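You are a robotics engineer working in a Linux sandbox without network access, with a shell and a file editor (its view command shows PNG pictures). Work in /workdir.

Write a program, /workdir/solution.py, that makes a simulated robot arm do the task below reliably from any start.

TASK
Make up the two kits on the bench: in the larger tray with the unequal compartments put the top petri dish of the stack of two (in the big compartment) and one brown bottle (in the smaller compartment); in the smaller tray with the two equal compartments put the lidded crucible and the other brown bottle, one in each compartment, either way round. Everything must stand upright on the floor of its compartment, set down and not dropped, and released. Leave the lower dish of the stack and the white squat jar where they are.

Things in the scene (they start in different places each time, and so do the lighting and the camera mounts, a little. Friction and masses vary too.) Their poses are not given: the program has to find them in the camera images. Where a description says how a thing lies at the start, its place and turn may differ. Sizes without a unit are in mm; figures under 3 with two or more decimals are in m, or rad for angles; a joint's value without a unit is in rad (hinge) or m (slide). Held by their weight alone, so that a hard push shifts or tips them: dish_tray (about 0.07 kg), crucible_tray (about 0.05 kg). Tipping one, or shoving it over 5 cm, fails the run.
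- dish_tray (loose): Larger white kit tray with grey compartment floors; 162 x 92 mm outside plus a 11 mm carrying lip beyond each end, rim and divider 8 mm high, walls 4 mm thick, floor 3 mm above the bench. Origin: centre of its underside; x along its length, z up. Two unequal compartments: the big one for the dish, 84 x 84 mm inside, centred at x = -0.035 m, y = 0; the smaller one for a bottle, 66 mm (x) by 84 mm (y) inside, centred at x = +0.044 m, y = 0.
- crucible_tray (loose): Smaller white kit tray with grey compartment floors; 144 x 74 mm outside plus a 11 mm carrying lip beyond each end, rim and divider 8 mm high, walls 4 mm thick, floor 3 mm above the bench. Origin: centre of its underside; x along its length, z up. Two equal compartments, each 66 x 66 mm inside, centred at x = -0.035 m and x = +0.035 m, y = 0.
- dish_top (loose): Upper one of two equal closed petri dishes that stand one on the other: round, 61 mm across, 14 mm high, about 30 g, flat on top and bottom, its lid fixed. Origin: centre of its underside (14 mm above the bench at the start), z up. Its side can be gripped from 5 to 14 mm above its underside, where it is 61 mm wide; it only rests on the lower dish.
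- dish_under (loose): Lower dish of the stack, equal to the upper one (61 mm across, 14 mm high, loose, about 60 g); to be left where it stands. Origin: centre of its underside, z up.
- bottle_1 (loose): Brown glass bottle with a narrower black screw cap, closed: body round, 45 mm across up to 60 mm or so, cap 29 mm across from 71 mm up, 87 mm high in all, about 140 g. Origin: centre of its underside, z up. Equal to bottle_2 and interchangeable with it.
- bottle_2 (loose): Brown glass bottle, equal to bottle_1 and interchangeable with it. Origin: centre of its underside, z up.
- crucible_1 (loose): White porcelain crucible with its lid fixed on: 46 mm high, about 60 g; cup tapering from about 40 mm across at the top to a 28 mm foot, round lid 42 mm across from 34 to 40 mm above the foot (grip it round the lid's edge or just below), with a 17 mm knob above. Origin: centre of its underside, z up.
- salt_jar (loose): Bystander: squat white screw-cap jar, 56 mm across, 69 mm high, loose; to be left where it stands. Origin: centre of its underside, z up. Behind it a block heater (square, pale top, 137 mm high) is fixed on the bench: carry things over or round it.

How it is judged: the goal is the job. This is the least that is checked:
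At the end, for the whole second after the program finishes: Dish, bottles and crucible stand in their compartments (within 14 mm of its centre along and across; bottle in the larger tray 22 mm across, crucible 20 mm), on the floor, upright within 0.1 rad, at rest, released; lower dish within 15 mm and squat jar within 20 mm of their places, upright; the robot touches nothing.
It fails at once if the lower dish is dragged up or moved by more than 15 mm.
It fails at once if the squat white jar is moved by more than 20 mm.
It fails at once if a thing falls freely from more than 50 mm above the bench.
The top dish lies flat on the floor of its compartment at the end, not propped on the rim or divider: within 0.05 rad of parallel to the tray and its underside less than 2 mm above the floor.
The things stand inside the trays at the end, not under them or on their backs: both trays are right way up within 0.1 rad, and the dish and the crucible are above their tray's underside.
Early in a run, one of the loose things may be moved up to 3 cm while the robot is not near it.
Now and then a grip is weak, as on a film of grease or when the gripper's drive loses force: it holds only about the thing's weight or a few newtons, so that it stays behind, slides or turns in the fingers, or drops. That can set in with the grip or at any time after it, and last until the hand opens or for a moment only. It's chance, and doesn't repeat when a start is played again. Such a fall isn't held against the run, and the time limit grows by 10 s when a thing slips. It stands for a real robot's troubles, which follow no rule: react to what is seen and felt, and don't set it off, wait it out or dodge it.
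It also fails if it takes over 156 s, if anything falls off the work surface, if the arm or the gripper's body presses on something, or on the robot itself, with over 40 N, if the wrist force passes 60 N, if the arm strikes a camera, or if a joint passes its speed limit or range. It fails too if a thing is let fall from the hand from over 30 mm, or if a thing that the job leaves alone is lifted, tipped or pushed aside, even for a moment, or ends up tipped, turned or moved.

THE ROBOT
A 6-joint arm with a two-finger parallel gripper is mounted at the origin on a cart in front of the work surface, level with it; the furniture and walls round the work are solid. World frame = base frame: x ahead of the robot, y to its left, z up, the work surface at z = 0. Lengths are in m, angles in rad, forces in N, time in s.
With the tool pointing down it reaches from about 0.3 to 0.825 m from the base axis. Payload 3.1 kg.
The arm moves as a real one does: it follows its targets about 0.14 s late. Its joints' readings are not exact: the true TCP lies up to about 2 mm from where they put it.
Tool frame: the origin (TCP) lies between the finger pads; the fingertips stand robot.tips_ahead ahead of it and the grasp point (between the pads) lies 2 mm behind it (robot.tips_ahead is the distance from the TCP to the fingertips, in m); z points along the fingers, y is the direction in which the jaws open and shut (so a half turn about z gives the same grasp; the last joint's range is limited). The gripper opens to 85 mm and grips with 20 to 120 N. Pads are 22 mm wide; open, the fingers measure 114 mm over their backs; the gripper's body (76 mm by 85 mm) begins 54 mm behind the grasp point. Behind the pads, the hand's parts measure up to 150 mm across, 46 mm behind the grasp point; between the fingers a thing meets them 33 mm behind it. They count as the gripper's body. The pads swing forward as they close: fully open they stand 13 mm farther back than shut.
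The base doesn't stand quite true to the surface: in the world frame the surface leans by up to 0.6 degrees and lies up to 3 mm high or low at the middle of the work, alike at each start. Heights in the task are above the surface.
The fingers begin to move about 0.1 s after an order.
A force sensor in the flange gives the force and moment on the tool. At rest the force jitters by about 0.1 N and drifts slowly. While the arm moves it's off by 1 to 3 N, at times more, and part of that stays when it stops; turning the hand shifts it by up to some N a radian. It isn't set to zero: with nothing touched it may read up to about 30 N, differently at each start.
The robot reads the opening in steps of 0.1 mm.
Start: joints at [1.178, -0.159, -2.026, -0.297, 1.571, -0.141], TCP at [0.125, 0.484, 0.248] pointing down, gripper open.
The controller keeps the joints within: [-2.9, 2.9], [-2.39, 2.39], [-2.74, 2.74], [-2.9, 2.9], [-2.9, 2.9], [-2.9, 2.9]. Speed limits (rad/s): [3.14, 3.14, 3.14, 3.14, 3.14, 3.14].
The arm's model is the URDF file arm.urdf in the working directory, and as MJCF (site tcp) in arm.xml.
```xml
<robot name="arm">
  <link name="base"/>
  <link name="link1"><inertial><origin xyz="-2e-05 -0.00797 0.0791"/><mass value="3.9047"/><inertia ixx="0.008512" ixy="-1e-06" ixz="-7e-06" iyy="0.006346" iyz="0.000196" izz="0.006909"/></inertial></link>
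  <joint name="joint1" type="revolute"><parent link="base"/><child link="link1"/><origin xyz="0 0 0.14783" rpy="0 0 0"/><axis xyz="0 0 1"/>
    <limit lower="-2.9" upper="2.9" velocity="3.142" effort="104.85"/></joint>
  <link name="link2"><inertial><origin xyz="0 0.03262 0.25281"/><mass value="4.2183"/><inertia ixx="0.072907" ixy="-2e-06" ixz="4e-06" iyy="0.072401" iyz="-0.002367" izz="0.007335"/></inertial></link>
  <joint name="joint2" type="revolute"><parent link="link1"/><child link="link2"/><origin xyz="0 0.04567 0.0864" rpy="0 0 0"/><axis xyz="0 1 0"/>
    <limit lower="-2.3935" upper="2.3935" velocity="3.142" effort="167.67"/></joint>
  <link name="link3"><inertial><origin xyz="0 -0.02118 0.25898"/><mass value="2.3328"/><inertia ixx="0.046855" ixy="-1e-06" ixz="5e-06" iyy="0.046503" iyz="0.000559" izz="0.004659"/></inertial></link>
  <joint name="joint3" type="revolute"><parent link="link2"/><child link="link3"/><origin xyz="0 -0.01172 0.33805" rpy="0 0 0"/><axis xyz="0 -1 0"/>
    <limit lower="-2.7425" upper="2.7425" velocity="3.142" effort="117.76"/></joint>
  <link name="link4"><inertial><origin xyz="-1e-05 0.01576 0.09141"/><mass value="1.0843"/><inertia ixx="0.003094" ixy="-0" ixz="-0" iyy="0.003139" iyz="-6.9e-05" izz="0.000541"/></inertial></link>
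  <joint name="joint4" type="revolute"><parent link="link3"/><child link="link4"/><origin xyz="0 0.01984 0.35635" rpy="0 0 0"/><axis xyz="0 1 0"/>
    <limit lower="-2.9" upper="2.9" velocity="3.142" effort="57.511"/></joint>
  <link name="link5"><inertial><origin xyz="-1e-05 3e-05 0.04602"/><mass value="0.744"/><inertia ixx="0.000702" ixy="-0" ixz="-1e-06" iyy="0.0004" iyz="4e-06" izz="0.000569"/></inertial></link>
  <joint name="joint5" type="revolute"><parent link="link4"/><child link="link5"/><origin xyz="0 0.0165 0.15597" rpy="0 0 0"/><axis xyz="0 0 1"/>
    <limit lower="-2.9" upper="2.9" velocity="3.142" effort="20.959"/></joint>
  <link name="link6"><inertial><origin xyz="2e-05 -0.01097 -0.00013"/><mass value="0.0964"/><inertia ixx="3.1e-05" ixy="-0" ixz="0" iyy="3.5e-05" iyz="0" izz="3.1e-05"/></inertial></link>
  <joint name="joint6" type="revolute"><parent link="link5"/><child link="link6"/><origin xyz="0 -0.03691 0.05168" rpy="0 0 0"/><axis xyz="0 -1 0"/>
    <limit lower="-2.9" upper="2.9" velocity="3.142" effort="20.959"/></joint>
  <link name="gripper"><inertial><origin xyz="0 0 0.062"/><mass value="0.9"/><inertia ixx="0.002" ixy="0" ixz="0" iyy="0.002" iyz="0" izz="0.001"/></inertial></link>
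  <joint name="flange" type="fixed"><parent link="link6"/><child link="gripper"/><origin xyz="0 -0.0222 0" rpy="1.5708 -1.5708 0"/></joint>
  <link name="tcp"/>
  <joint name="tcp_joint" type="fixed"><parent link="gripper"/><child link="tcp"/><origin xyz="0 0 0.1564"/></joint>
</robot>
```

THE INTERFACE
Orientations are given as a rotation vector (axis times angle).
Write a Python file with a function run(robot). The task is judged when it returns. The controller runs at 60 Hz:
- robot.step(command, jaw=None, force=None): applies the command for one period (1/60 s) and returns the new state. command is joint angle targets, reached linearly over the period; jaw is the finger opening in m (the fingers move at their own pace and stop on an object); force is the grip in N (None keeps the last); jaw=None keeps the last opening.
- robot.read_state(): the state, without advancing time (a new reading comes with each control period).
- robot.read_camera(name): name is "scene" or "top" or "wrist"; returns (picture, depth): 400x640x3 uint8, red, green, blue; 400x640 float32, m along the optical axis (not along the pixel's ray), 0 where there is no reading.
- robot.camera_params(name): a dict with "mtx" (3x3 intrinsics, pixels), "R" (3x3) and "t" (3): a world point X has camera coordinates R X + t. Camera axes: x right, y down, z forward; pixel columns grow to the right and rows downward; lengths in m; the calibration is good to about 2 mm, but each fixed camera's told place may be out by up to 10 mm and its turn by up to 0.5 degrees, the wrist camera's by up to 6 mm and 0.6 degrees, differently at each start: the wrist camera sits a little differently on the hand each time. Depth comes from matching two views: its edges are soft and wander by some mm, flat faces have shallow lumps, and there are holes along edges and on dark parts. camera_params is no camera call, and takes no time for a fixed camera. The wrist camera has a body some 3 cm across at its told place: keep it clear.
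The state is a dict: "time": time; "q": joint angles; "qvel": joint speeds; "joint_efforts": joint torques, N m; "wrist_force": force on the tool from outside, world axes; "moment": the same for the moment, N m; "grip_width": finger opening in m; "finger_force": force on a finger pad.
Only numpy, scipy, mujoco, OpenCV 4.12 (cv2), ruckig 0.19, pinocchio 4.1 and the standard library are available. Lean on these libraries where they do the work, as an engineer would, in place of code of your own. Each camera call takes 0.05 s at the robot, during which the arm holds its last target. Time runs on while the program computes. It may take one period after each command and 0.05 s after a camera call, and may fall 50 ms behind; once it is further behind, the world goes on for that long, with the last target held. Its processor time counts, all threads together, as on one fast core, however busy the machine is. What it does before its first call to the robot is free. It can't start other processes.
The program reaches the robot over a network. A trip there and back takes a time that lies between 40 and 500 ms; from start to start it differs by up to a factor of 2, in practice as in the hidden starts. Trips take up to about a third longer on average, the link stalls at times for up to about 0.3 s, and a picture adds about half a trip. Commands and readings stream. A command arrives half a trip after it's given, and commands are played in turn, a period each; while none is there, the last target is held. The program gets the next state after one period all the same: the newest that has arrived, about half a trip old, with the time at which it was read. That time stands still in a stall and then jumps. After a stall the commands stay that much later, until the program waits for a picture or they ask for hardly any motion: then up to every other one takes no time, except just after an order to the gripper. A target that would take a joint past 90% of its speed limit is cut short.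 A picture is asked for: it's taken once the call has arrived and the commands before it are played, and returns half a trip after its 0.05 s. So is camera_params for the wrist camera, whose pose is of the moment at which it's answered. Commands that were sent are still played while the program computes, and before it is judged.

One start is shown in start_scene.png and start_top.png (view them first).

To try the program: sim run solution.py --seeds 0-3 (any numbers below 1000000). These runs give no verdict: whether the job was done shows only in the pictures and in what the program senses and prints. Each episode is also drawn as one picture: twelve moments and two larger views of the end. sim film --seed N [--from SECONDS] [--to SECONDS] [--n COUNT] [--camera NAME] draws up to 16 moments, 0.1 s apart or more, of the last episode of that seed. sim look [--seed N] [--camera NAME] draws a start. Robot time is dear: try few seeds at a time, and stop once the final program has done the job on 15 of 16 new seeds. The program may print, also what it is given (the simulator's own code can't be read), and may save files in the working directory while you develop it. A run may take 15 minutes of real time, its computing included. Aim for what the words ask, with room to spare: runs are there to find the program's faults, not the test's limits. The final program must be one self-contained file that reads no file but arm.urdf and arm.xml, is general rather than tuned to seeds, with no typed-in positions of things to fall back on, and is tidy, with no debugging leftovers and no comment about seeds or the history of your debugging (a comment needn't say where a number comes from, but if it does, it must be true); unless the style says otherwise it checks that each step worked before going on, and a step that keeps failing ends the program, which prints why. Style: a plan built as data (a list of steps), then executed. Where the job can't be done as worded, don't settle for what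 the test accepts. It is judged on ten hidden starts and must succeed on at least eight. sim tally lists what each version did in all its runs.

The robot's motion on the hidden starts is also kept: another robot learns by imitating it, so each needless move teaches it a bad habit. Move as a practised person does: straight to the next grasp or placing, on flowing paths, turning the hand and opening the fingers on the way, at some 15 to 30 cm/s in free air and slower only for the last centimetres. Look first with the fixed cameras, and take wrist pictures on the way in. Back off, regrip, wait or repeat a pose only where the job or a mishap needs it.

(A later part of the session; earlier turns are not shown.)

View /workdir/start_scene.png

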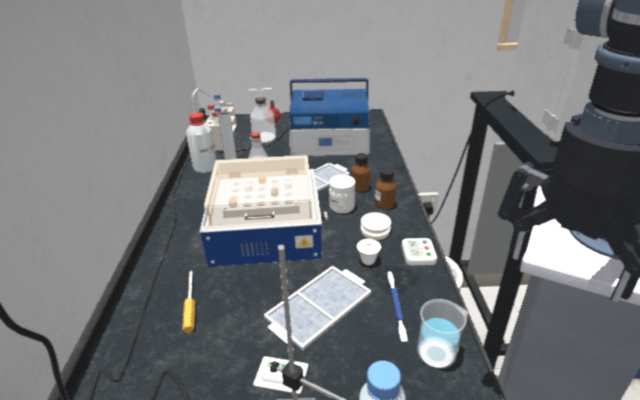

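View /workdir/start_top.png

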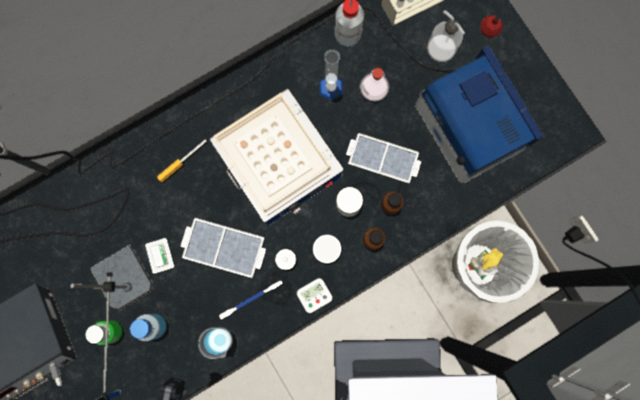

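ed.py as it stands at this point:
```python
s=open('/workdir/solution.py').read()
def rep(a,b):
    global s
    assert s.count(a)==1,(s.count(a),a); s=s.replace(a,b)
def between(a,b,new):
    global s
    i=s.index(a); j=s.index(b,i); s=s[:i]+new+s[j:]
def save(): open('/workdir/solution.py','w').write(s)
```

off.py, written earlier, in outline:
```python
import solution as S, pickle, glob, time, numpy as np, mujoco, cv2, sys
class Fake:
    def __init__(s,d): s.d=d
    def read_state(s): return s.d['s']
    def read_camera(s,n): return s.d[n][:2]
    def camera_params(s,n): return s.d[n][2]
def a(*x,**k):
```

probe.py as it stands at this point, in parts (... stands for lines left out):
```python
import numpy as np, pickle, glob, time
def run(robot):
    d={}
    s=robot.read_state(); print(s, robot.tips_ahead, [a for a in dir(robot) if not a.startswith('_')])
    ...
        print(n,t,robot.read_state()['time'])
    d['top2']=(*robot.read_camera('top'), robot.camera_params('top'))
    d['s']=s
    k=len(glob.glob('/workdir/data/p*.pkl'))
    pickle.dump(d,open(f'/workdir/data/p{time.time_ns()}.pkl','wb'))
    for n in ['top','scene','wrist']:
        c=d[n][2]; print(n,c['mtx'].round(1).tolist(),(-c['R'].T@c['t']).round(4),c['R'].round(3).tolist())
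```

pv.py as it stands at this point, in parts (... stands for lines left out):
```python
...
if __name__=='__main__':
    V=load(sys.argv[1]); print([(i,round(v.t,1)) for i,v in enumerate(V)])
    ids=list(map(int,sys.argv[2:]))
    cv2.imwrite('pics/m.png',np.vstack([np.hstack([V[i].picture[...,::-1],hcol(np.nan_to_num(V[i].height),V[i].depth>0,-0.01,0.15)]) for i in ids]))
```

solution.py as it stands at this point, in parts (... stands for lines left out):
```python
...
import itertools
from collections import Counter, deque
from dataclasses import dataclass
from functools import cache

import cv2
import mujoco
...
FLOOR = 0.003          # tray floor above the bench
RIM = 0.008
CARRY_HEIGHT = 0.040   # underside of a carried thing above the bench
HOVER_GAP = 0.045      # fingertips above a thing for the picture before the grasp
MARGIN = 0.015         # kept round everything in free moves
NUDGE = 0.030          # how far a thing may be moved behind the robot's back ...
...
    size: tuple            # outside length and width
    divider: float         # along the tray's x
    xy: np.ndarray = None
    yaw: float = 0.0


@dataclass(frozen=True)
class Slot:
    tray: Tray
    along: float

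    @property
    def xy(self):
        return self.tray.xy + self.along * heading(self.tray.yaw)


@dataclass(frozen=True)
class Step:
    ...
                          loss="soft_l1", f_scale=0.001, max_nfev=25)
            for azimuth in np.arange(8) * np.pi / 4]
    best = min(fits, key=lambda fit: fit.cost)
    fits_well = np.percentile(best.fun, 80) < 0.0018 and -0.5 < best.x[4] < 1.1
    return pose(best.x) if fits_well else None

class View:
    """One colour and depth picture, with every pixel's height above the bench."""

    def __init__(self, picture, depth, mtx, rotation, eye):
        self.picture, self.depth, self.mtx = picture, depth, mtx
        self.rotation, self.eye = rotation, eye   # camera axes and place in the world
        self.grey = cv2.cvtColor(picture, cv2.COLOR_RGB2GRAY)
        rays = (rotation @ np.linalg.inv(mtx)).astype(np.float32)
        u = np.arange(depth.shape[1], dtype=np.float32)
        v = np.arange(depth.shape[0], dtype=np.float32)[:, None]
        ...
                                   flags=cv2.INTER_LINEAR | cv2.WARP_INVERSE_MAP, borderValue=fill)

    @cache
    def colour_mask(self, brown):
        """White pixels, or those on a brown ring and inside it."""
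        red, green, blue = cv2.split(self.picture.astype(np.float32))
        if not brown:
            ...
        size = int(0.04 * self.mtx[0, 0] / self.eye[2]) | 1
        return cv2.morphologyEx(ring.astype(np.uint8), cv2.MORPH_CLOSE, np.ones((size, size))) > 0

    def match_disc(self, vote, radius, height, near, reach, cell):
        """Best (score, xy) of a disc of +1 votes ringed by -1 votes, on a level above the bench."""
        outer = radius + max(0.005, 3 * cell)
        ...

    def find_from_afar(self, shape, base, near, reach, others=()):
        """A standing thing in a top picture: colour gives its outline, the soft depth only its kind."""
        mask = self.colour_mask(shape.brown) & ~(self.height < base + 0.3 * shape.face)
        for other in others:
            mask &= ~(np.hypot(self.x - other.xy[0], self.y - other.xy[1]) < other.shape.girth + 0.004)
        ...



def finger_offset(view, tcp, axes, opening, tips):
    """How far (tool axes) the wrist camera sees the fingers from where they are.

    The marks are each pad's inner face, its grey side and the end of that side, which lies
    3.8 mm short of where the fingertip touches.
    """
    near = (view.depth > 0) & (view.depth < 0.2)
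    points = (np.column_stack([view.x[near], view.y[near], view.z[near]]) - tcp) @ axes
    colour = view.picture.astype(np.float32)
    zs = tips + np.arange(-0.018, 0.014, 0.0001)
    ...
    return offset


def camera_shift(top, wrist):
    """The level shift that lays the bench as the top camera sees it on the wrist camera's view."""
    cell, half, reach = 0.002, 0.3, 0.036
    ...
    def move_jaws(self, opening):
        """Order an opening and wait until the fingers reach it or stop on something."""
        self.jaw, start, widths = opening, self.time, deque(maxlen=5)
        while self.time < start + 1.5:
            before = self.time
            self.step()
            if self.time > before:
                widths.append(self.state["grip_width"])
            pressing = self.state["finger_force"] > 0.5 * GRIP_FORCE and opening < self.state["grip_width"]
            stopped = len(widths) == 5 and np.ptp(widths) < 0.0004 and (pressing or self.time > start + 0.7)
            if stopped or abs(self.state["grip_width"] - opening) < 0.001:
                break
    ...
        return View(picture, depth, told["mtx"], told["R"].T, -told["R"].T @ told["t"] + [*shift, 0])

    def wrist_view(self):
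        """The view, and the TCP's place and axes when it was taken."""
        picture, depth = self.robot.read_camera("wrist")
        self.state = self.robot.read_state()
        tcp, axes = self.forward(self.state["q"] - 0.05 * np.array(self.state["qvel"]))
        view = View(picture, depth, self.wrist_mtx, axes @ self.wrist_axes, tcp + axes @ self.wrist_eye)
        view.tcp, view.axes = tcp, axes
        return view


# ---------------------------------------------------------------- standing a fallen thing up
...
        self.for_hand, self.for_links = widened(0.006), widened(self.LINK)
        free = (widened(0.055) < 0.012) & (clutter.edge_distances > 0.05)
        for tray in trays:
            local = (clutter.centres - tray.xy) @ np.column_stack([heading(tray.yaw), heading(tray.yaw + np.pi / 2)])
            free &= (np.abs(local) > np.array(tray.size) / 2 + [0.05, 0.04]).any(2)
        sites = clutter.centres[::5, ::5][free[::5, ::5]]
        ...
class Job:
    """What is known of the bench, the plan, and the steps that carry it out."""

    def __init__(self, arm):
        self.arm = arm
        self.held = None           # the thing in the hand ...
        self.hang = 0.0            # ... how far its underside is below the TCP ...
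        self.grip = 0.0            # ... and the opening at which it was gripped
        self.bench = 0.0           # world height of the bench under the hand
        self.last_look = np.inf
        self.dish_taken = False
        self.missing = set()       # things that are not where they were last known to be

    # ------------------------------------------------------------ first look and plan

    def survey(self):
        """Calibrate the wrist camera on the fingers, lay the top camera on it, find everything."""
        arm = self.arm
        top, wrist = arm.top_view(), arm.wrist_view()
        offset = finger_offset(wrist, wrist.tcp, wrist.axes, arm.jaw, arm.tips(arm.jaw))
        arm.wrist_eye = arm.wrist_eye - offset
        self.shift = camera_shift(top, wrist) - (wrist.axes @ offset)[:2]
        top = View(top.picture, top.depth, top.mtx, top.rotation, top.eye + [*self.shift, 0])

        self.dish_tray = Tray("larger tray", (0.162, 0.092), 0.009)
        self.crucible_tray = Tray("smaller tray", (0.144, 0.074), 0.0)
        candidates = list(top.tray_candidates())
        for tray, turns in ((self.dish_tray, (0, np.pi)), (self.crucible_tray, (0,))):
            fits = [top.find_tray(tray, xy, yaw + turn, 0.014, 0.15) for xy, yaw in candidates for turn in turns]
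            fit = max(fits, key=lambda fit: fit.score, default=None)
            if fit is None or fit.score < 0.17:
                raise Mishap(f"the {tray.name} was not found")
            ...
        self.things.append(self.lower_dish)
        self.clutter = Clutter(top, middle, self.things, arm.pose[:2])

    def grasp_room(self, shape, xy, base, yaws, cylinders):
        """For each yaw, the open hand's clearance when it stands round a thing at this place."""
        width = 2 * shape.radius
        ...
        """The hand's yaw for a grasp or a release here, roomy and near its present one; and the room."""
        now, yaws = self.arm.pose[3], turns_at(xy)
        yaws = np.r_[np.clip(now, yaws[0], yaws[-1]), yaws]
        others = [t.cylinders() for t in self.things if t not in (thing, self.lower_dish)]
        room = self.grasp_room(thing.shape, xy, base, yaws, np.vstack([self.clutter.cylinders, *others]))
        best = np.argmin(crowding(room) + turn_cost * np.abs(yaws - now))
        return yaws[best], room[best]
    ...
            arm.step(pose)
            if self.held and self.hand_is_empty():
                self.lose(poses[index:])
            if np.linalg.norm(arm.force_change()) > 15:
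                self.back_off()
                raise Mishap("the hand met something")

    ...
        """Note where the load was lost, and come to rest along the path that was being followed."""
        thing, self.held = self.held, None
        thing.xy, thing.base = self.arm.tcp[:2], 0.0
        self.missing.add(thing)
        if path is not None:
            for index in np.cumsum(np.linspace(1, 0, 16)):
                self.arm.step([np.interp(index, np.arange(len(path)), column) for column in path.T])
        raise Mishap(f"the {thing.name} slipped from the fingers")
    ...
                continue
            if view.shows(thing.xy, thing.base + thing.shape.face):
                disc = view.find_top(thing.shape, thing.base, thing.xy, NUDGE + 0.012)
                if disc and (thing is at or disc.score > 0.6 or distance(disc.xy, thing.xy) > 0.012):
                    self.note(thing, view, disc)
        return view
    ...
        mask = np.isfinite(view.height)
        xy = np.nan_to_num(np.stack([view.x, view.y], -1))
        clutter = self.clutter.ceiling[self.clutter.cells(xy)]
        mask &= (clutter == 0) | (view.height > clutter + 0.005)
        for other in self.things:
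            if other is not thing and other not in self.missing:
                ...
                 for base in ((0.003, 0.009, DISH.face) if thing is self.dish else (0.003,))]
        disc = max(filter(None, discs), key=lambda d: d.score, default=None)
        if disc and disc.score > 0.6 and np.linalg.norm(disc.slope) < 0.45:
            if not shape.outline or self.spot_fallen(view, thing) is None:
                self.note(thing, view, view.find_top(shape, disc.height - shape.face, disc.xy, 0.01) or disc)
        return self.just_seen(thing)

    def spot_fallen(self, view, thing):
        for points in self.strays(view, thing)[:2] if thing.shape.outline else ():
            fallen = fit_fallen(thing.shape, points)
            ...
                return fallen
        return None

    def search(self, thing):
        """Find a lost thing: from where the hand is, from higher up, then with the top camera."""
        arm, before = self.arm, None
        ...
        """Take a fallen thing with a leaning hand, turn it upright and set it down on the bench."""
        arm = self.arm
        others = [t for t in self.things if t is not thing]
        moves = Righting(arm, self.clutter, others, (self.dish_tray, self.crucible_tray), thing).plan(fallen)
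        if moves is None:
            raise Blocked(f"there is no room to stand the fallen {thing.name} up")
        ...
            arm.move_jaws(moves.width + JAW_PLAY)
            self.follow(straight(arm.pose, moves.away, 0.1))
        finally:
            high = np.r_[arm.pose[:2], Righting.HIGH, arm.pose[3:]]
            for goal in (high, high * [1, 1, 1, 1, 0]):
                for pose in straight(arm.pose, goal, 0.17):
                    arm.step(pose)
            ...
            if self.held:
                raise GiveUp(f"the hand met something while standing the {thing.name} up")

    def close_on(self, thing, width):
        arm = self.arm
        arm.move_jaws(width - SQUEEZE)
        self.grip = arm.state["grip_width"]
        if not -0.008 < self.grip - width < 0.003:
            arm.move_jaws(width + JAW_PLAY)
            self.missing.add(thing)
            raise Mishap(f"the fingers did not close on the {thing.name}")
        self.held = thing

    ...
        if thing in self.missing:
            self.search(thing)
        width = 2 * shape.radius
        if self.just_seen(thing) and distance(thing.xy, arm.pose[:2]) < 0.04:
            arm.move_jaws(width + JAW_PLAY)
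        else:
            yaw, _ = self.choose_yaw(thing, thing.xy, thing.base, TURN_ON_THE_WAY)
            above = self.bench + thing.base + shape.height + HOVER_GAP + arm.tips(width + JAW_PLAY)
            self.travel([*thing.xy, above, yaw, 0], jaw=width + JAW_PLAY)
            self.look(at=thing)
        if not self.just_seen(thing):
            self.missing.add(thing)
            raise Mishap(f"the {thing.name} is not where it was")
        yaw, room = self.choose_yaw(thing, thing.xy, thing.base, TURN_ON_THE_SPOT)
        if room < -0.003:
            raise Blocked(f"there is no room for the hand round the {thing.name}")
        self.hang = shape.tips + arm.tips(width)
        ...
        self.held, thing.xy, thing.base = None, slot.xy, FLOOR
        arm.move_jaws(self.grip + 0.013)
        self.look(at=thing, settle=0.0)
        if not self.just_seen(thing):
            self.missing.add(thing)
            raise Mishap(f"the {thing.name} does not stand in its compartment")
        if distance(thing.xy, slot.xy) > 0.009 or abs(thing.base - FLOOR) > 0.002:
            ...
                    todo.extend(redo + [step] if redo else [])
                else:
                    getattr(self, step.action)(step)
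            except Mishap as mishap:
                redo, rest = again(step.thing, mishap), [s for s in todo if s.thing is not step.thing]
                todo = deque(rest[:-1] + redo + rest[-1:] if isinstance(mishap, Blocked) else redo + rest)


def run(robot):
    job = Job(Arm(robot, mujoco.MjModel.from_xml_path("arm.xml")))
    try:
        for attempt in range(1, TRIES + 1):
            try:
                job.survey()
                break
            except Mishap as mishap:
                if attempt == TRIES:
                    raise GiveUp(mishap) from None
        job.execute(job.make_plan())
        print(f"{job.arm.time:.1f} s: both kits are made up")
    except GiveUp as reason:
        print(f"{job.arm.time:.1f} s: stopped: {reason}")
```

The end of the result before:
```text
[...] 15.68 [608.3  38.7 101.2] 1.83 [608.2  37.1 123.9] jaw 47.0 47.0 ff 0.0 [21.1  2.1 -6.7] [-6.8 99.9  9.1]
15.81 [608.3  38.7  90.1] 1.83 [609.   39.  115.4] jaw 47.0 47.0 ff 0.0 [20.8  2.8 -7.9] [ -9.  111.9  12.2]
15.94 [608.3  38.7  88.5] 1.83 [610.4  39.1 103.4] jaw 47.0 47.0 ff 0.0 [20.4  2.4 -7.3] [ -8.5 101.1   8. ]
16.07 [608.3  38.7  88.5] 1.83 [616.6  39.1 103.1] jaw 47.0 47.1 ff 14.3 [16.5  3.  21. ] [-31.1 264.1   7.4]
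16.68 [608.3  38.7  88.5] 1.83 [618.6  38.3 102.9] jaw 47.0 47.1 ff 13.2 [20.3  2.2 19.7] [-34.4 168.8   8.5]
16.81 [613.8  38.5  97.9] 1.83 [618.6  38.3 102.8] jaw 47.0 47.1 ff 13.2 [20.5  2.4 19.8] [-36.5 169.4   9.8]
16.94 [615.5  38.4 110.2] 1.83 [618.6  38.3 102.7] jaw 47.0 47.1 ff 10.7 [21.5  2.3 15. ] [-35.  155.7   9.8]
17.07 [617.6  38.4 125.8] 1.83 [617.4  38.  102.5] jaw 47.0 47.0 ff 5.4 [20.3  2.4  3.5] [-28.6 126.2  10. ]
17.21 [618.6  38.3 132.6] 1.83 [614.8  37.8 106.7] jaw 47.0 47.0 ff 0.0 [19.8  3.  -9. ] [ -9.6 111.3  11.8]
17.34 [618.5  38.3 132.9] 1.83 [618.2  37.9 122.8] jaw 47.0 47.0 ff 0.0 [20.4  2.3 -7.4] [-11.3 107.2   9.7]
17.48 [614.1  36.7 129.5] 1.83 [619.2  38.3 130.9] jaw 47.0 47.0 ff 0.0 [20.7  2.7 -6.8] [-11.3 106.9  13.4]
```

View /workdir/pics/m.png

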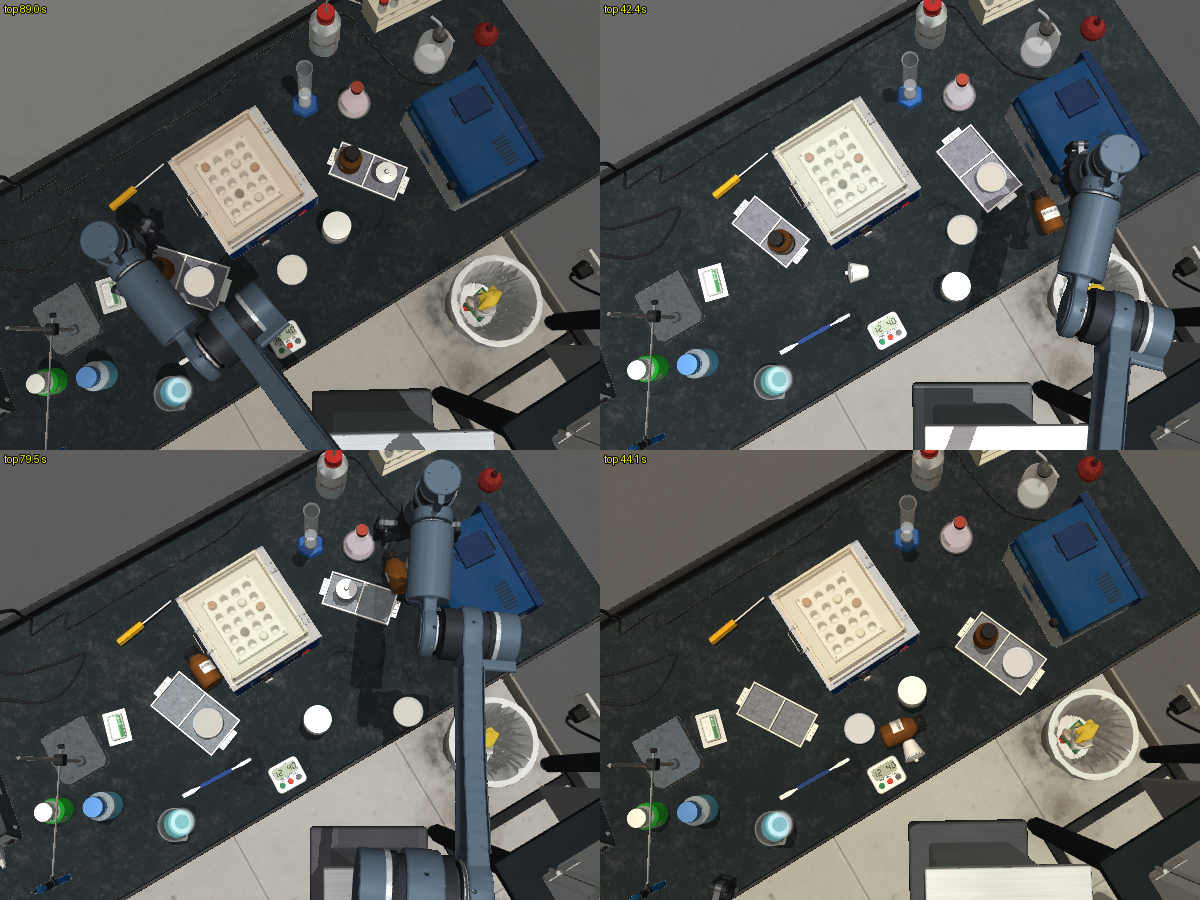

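View /workdir/pics/part_1_16.png

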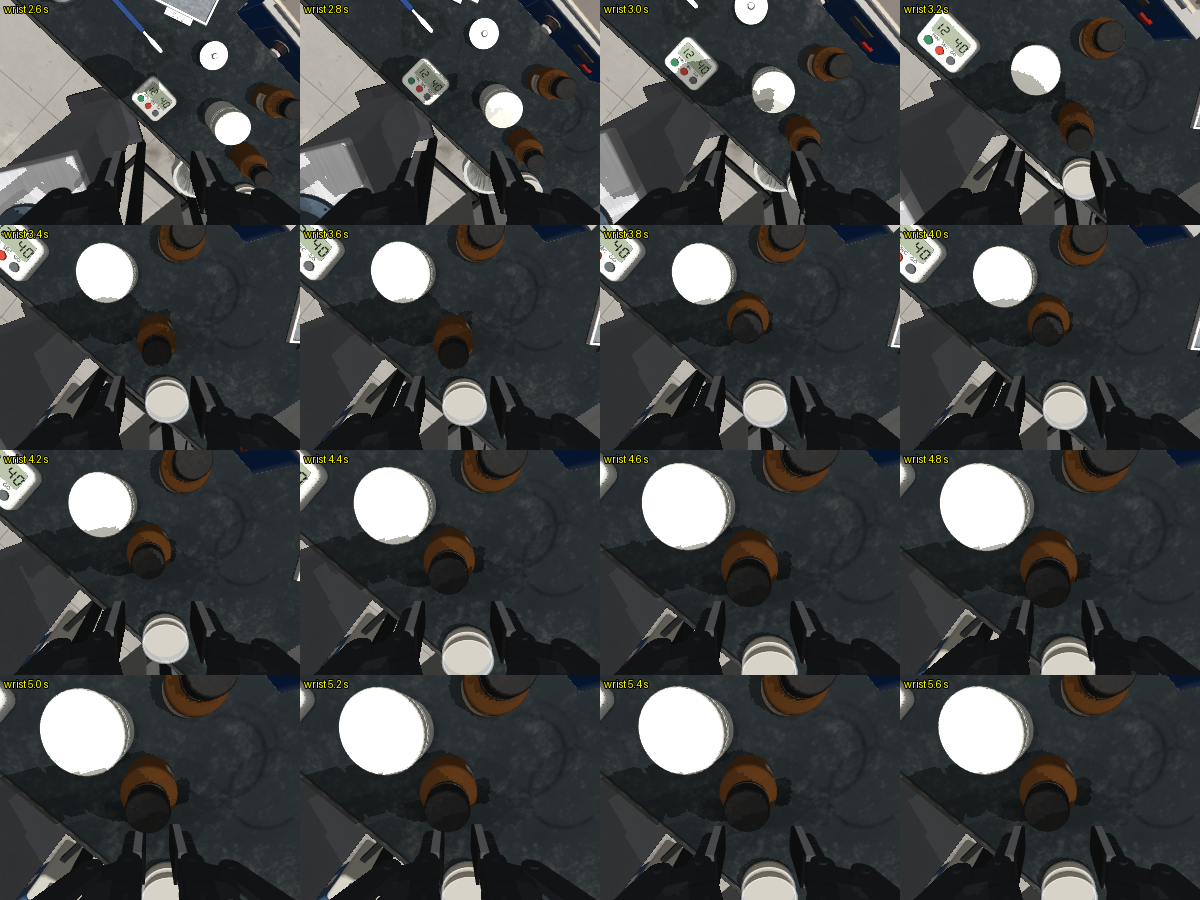

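```bash
cd /workdir; python - <<'E'
from ed import *
rep("HOVER_GAP = 0.045 ","HOVER_GAP = 0.030 ")
rep("from functools import cache\n","from functools import cache, cached_property\n")
rep('''    def __init__(self, picture, depth, mtx, rotation, eye):
''','''    def __init__(self, picture, depth, mtx, rotation, eye, tcp=None, axes=None):
''')
rep('''camera axes and place in the world
''','''camera axes and place in the world
        self.tcp, self.axes = tcp, axes           # the same of the tool, for a wrist picture
''')
between("    @cache\n    def colour_mask","    def match_disc",'''    @cached_property
    def white(self):
        least = self.picture.min(2)
        return (least > 0.65 * np.percentile(least[::4, ::4], 99)) & (least > 0.8 * self.grey)

    @cached_property
    def brown(self):
        """Pixels on a brown ring or inside it: a bottle and its cap from above."""
        red, green, blue = cv2.split(self.picture.astype(np.float32))
        ring = (red > 1.25 * green) & (red < 3 * green) & (green > 1.15 * blue) & (self.grey < 140)
        size = int(0.04 * self.mtx[0, 0] / self.eye[2]) | 1
        return cv2.morphologyEx(ring.astype(np.uint8), cv2.MORPH_CLOSE, np.ones((size, size))) > 0

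''')
rep("mask = self.colour_mask(shape.brown) & ~","mask = (self.brown if shape.brown else self.white) & ~")
rep('''        """The view, and the TCP's place and axes when it was taken."""
''','''        """A wrist picture; the hand's pose is taken back by the 0.05 s that the picture lasts."""
''')
rep('''        view = View(picture, depth, self.wrist_mtx, axes @ self.wrist_axes, tcp + axes @ self.wrist_eye)
        view.tcp, view.axes = tcp, axes
        return view
''','''        return View(picture, depth, self.wrist_mtx, axes @ self.wrist_axes, tcp + axes @ self.wrist_eye, tcp, axes)
''')
rep("def finger_offset(view, tcp, axes, opening, tips):","def finger_offset(view, opening, tips):")
rep('''    near = (view.depth > 0) & (view.depth < 0.2)
''','''    tcp, axes, near = view.tcp, view.axes, (view.depth > 0) & (view.depth < 0.2)
''')
rep('''    yaw: float = 0.0

''','''    yaw: float = 0.0

    @property
    def axes(self):
        return np.array([heading(self.yaw), heading(self.yaw + np.pi / 2)])

    def cylinders(self):
        """The rim, as rows of (x, y, radius, top above the bench)."""
        corners = np.array([(1, 1), (1, -1), (-1, -1), (-1, 1), (1, 1)]) * self.size / 2
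        xy = np.linspace(corners[:-1], corners[1:], 20).reshape(-1, 2) @ self.axes + self.xy
        return np.column_stack([xy, np.full((len(xy), 2), (0.002, RIM))])

''')
rep("local = (clutter.centres - tray.xy) @ np.column_stack([heading(tray.yaw), heading(tray.yaw + np.pi / 2)])","local = (clutter.centres - tray.xy) @ tray.axes.T")
rep('''def camera_shift(''','''def find_trays(top):
    """The larger and the smaller tray in a top picture."""
    trays = Tray("larger tray", (0.162, 0.092), 0.009), Tray("smaller tray", (0.144, 0.074), 0.0)
    candidates = list(top.tray_candidates())
    for tray in trays:
        turns = (0, np.pi) if tray.divider else (0,)
        fits = [top.find_tray(tray, xy, yaw + turn, 0.014, 0.15) for xy, yaw in candidates for turn in turns]
        fit = max(fits, key=lambda fit: fit.score, default=None)
        if fit is None or fit.score < 0.17:
            raise Mishap(f"the {tray.name} was not found")
        tray.xy, tray.yaw = fit.xy, fit.yaw
    return trays


def find_things(top, middle):
    """The jar, the top dish, the crucible and the two bottles in a top picture."""
    things = []
    for name, shape, base in (("jar", JAR, 0.0), ("dish", DISH, DISH.face), ("crucible", CRUCIBLE, 0.0),
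                              ("first bottle", BOTTLE, 0.0), ("second bottle", BOTTLE, 0.0)):
        disc = top.find_from_afar(shape, base, middle, 0.42, things)
        if disc is None:
            raise Mishap(f"the {name} was not found")
        things.append(Thing(name, shape, disc.xy, base))
    return things


def camera_shift(''')
between('''    def __init__(self, arm):
        self.arm = arm
        self.held''',"    def grasp_room",'''    def __init__(self, arm):
        """Calibrate the wrist camera on the fingers, lay the top camera on it, find everything."""
        self.arm = arm
        top, wrist = arm.top_view(), arm.wrist_view()
        offset = finger_offset(wrist, arm.jaw, arm.tips(arm.jaw))
        arm.wrist_eye = arm.wrist_eye - offset
        self.shift = camera_shift(top, wrist) - (wrist.axes @ offset)[:2]
        top = View(top.picture, top.depth, top.mtx, top.rotation, top.eye + [*self.shift, 0])

        self.trays = self.dish_tray, self.crucible_tray = find_trays(top)
        middle = (self.dish_tray.xy + self.crucible_tray.xy) / 2
        jar, self.dish, self.crucible, *self.bottles = find_things(top, middle)
        self.lower_dish = Thing("lower dish", DISH, self.dish.xy)
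        self.things = [jar, self.dish, self.crucible, *self.bottles, self.lower_dish]
        self.clutter = Clutter(top, middle, self.things, arm.pose[:2])

        self.held = None           # the thing in the hand ...
        self.hang = 0.0            # ... how far its underside is below the TCP ...
        self.grip = 0.0            # ... and the opening at which it was gripped
        self.bench = 0.0           # world height of the bench under the hand
        self.last_look = np.inf    # time of the wrist picture that still holds
        self.dish_taken = False
        self.missing = set()       # things that are not where they were last known to be

    # ------------------------------------------------------------ the plan

''')
rep("others, (self.dish_tray, self.crucible_tray), thing)","others, self.trays, thing)")
rep('''        others = [t.cylinders() for t in self.things if t not in (thing, self.lower_dish)]
        room =''','''        others = [t for t in self.things if t is not thing and (t is not self.lower_dish or base < 0.01)]
        if base + thing.shape.tips < RIM + 0.001:
            others += self.trays
        others = [other.cylinders() for other in others]
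        room =''')
rep('''            if np.linalg.norm(arm.force_change()) > 15:
''','''            if np.linalg.norm(np.maximum(arm.force_change(), [-np.inf, -np.inf, 0])) > 15:
''')
rep("(thing is at or disc.score > 0.6 or distance(disc.xy, thing.xy) > 0.012)","(thing is at or disc.score > 0.6)")
rep("self.time < start + 1.5","self.time < start + 2.0"); rep("self.time > start + 0.7","self.time > start + 0.9")
rep('''        self.missing.add(thing)
        if path is not None:''','''        self.missing.add(thing)
        self.arm.jaw = self.grip + JAW_PLAY
        if path is not None:''')
rep("mask &= (clutter == 0) | (view.height > clutter + 0.005)","mask &= (clutter == 0) | ((clutter < 0.03) & (view.height > clutter + 0.005))")
rep("-0.5 < best.x[4] < 1.1","-0.5 < best.x[4] < 0.9")
rep('''            if not shape.outline or self.spot_fallen(view, thing) is None:
''','''            if not any(self.fallen_fits(view, thing, disc.xy, 0.03)):
''')
between("    def spot_fallen(","    def search(",'''    def fallen_fits(self, view, thing, near, reach):
        for points in self.strays(view, thing) if thing.shape.outline else ():
            if distance(points[:, :2].mean(0), near) < reach:
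                yield fit_fallen(thing.shape, points)

    def spot_fallen(self, view, thing):
        """The pose in which the picture shows the thing lying, if it does."""
        fallen = next(filter(None, self.fallen_fits(view, thing, thing.xy, 0.25)), None)
        if fallen:
            thing.xy = (fallen.foot + fallen.axis * thing.shape.height / 2)[:2]
            thing.bench = view.bench_at(thing.xy)
        return fallen

''')
between('''        finally:
            high = np.r_[arm.pose[:2], Righting''',"    def close_on(",'''        except Mishap as mishap:
            if self.held:
                raise GiveUp(f"{mishap} while standing the {thing.name} up") from None
            self.straighten()
            raise
        self.straighten()

    def straighten(self):
        """Rise, and point the fingers down again."""
        arm = self.arm
        high = np.r_[arm.pose[:2], Righting.HIGH, arm.pose[3:]]
        for pose in np.vstack([straight(arm.pose, high, 0.17), straight(high, high * [1, 1, 1, 1, 0], 0.17)]):
            arm.step(pose)
        self.last_look = np.inf

''')
between("        if self.just_seen(thing) and distance(thing.xy, arm.pose[:2]) < 0.04:","        if not self.just_seen(thing):\n            self.missing.add(thing)\n            raise Mishap(f\"the {thing.name} is not where",'''        above = self.bench + thing.base + shape.height + HOVER_GAP + arm.tips(width + JAW_PLAY)
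        if self.just_seen(thing) and distance(thing.xy, arm.pose[:2]) < 0.04 and arm.pose[2] > above - 0.015:
            arm.move_jaws(width + JAW_PLAY)
        else:
            yaw, _ = self.choose_yaw(thing, thing.xy, thing.base, TURN_ON_THE_WAY)
            self.travel([*thing.xy, above, yaw, 0], jaw=width + JAW_PLAY)
            self.look(at=thing)
''')
rep('''            self.look(at=thing)
        if not''','''            self.look(at=thing)
        if not''')
i=s.index("def run(robot):")
import ed
ed.s=ed.s[:ed.s.index("def run(robot):")]+'''def survey(arm):
    for _ in range(TRIES):
        try:
            return Job(arm)
        except Mishap as mishap:
            reason = str(mishap)
    raise GiveUp(reason)


def run(robot):
    arm = Arm(robot, mujoco.MjModel.from_xml_path("arm.xml"))
    try:
        job = survey(arm)
        job.execute(job.make_plan())
        print(f"{arm.time:.1f} s: both kits are made up")
    except GiveUp as reason:
        print(f"{arm.time:.1f} s: stopped: {reason}")
'''
save()
E
cat > probe.py <<'E'
import pickle, time
def run(robot):
    d={'s':robot.read_state()}
    for n in ['top','wrist']: d[n]=(*robot.read_camera(n), robot.camera_params(n))
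    pickle.dump(d,open(f'/workdir/data/p{time.time_ns()}.pkl','wb'))
E
sim run probe.py --seeds 100-123 | tail -1
cat > t3.py <<'E'
from off import *
np.set_printoptions(precision=1,suppress=True,linewidth=200)
sc=[];ts=[];fo=[]
fa=S.View.find_from_afar
def a(*x,**k): r=fa(*x,**k); sc.append(r.score if r else 0); return r
S.View.find_from_afar=a
def b(*x,**k): r=ft(*x,**k); ts.append((x[1].name,r.score)); return r
S.View.find_tray=b
D=S.distance
def dd(a,b):
    if np.size(a)==3 and isinstance(a,list): fo.append(np.subtract(a,b)*1000)
    return D(a,b)
S.distance=dd
out=[]
for f in sorted(glob.glob('data/p*.pkl')):
    d=pickle.load(open(f,'rb')); arm=S.Arm(Fake(d),M); sc.clear(); ts.clear(); e0=arm.wrist_eye
    try: j=S.Job(arm)
    except S.Mishap as m: print('FAIL',f,m,sc,ts); continue
    p=j.make_plan(); rooms=[]
    for s in p[:-1]:
        if s.action=='pick': rooms.append(j.choose_yaw(s.thing,s.thing.xy,s.thing.base,0)[1])
        else: rooms.append(j.choose_yaw(s.thing,s.slot.xy,0.003,0)[1]); s.thing.xy0=s.thing.xy; s.thing.xy=s.slot.xy; s.thing.base=0.003
    L=sorted([x[1] for x in ts if x[0][0]=='l'])[::-1]; Sm=sorted([x[1] for x in ts if x[0][0]=='s'])[::-1]
    top=arm.top_view(j.shift); g=top.overhead(top.grey,j.dish_tray.xy,0.02,0.002,0); g2=top.overhead(top.grey,j.crucible_tray.xy,0.02,0.002,0)
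    print(f[-9:-4],'disc %.2f'%min(sc),'tray %.2f/%.2f %.2f/%.2f'%(*L[:2],*Sm[:2]),'floor %.1f'%(min(np.median(g),np.median(g2))/np.median(top.grey[abs(top.height)<0.008])),'fing',fo[-1],(e0-arm.wrist_eye)*1000,'shift',j.shift*1000,'room',(np.array(rooms)*1000).astype(int))
    im=top.picture[...,::-1].copy(); px=lambda xy,h: tuple(np.rint(top.project(np.array([*xy,top.bench_at(xy)+h]))).astype(int).tolist())
    for s in p[:-1:2]: cv2.line(im,px(s.thing.xy0,s.thing.shape.face),px(s.slot.xy,0),{'d':(0,0,255),'c':(0,200,0)}.get(s.thing.name[0],(0,200,255)))
    out.append(im[90:310,150:470])
cv2.imwrite('pics/m.png',np.vstack([np.hstack(out[i:i+5]) for i in range(0,len(out)-4,5)]))
E
python t3.py
```

View /workdir/pics/m.png

```text
24 run
09402 disc 0.79 tray 0.42/0.33 0.44/0.14 floor 3.5 fing [ 0.1 -0.4  0.5] [-2.6 -3.1 -2. ] shift [  7.7 -10.2] room [46 41 50 17  0 23 37 50]
92940 disc 0.82 tray 0.41/0.33 0.43/0.13 floor 4.0 fing [0.2 0.2 0.2] [-0.4  1.2 -2.4] shift [0.9 8.7] room [16 26 23 37 24 27 31 50]
54668 disc 0.69 tray 0.44/0.35 0.46/0.16 floor 3.4 fing [-0.4 -0.1 -0.7] [-5.1  1.4 -0.1] shift [-6.1 -2.7] room [44 50 27 32 25 50 50 17]
14482 disc 0.77 tray 0.44/0.35 0.44/0.15 floor 3.4 fing [ 0.1 -0.1  1.1] [-3.8  3.  -2.5] shift [-6.   0.4] room [23 22 22 50 45 42 26 36]
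12038 disc 0.82 tray 0.29/0.23 0.29/0.06 floor 4.0 fing [-0.3  0.  -1.1] [3.2 2.3 2.7] shift [ 1.  -2.4] room [29 48 18 32 42 25 50 18]
02687 disc 0.82 tray 0.32/0.26 0.35/0.07 floor 3.9 fing [0.4 0.4 0.3] [0.3 1.  4.2] shift [ 9. -4.] room [13 48 24 50 50 18 40 27]
54965 disc 0.74 tray 0.41/0.32 0.41/0.13 floor 3.0 fing [-0.2 -0.5 -1. ] [-4.   0.1 -2. ] shift [ 4.9 15.9] room [17 24 22 35 34 45 42 23]
57042 disc 0.81 tray 0.43/0.34 0.44/0.15 floor 3.5 fing [ 0.4 -0.6  0.6] [-2.6  1.2 -3.1] shift [-0.5  4.8] room [20 50 36 24 41 30 50 18]
91111 disc 0.77 tray 0.46/0.36 0.46/0.17 floor 3.0 fing [ 0.2  0.2 -0.1] [ 1.3 -0.2  5.1] shift [-6.1 -5.2] room [32 24 34 40 22 50 50 32]
91740 disc 0.75 tray 0.40/0.32 0.40/0.13 floor 3.5 fing [-0.2 -0.4 -0.6] [-2.8  3.3 -1.1] shift [  1.5 -18.5] room [25 22 23 24 26 36 41 50]
29955 disc 0.78 tray 0.42/0.34 0.43/0.14 floor 3.9 fing [ 0.1  0.  -0.6] [-3.4 -1.  -1.9] shift [13.8 -1. ] room [23 24 37 33 22 50 32 32]
13894 disc 0.79 tray 0.42/0.34 0.44/0.14 floor 3.6 fing [ 0.8 -0.   0.2] [ 0.4  6.  -1.2] shift [ -7.9 -10.9] room [34 38 31 22 18 29 23 32]
08767 disc 0.80 tray 0.44/0.36 0.43/0.15 floor 3.7 fing [-0.4  0.3  0.7] [-0.2  1.6 -2.3] shift [0.5 8.6] room [39 48 22 13 23 39 24 17]
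39788 disc 0.81 tray 0.36/0.29 0.38/0.09 floor 4.0 fing [ 0.6 -0.4  0.1] [-0.7  2.5  1.4] shift [ 1.8 13.3] room [14 50 34 26 46 32 22 16]
71092 disc 0.78 tray 0.45/0.36 0.45/0.16 floor 3.6 fing [-0.6  0.2 -0.2] [-5.1  0.1  2.9] shift [1.2 7. ] room [25 38 25 50 25 18 45 17]
18351 disc 0.76 tray 0.39/0.31 0.38/0.12 floor 4.2 fing [-0.4  0.3 -1.2] [ 0.8  6.2 -0.8] shift [ 7.8 14.7] room [23 50 42 36 23 17 23 16]
23337 disc 0.80 tray 0.46/0.36 0.44/0.18 floor 3.6 fing [ 0.1 -0.3  0.2] [-3.5  0.8 -4.3] shift [18.1  5.5] room [22 25 42 50 50 17 29 50]
52543 disc 0.81 tray 0.43/0.34 0.41/0.15 floor 2.5 fing [0.5 0.3 0. ] [-2.7  2.  -0.3] shift [ 0.8 13.1] room [25 50 23 15 29 34 23 18]
32216 disc 0.81 tray 0.45/0.36 0.47/0.16 floor 3.3 fing [ 0.7 -0.2 -0.5] [ 0.2  4.  -1.3] shift [ 0.  -5.2] room [26 37 50 45  0 42 31 29]
81832 disc 0.83 tray 0.39/0.31 0.42/0.12 floor 3.5 fing [ 0.2 -0.  -1.1] [ 4.6  1.1 -0.6] shift [-6.2 -4.2] room [31 41 26 50 37 17 34 17]
32778 disc 0.80 tray 0.36/0.29 0.36/0.10 floor 3.8 fing [ 0.2 -0.1 -0.7] [-2.8  0.7  2.9] shift [14.  10.9] room [21 22 23 33 50 22 22 50]
39831 disc 0.73 tray 0.32/0.25 0.34/0.09 floor 3.8 fing [ 0.   0.  -0.8] [1.4 0.6 5.9] shift [5.1 2.8] room [24 28 27 50 22 17 42 15]
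30801 disc 0.75 tray 0.30/0.24 0.34/0.06 floor 3.4 fing [-0.7 -0.2 -0.1] [ 4.2 -2.5  0.6] shift [  5.4 -10.7] room [17 50 19 28 45 42 50 34]
81642 disc 0.83 tray 0.45/0.35 0.45/0.17 floor 3.4 fing [ 0.1 -0.4 -0.8] [1.6 0.7 4.6] shift [ 6.9 -5.4] room [42 36 22 17 32 45 36 32]
52508 disc 0.75 tray 0.38/0.30 0.35/0.10 floor 4.0 fing [-0.4 -0.3 -0.8] [ 0.4 -1.3  0.9] shift [ 3.2 -2.7] room [23 23 42 30 19 22 34 50]
82070 disc 0.80 tray 0.40/0.32 0.42/0.13 floor 4.0 fing [-0.7 -0.  -0.4] [-6.4  2.1 -2.8] shift [  1.6 -13.3] room [22 50 23 17 23 27 47 50]
07450 disc 0.74 tray 0.36/0.29 0.39/0.10 floor 3.9 fing [-0.3 -0.4 -0.2] [ 0.4 -2.2  0.6] shift [ 2.  13.1] room [23 42 37 23 22 50 39 26]
60648 disc 0.79 tray 0.38/0.30 0.42/0.13 floor 3.0 fing [0.3 0.  0.1] [ 3.1  4.4 -2.2] shift [ 8.9 10.1] room [22 38 26 18 22 47 33 32]
49704 disc 0.76 tray 0.42/0.33 0.44/0.14 floor 3.2 fing [-0.8  0.2  0.3] [-2.6  1.7  3. ] shift [11.  5.] room [18 22 50 50 25 27 23 17]
26372 disc 0.68 tray 0.47/0.37 0.47/0.20 floor 3.5 fing [ 0.5 -0.5  0. ] [-1.3 -0.2 -3. ] shift [-3.5 -4.8] room [23 24 26 22 24 30 50 47]
```

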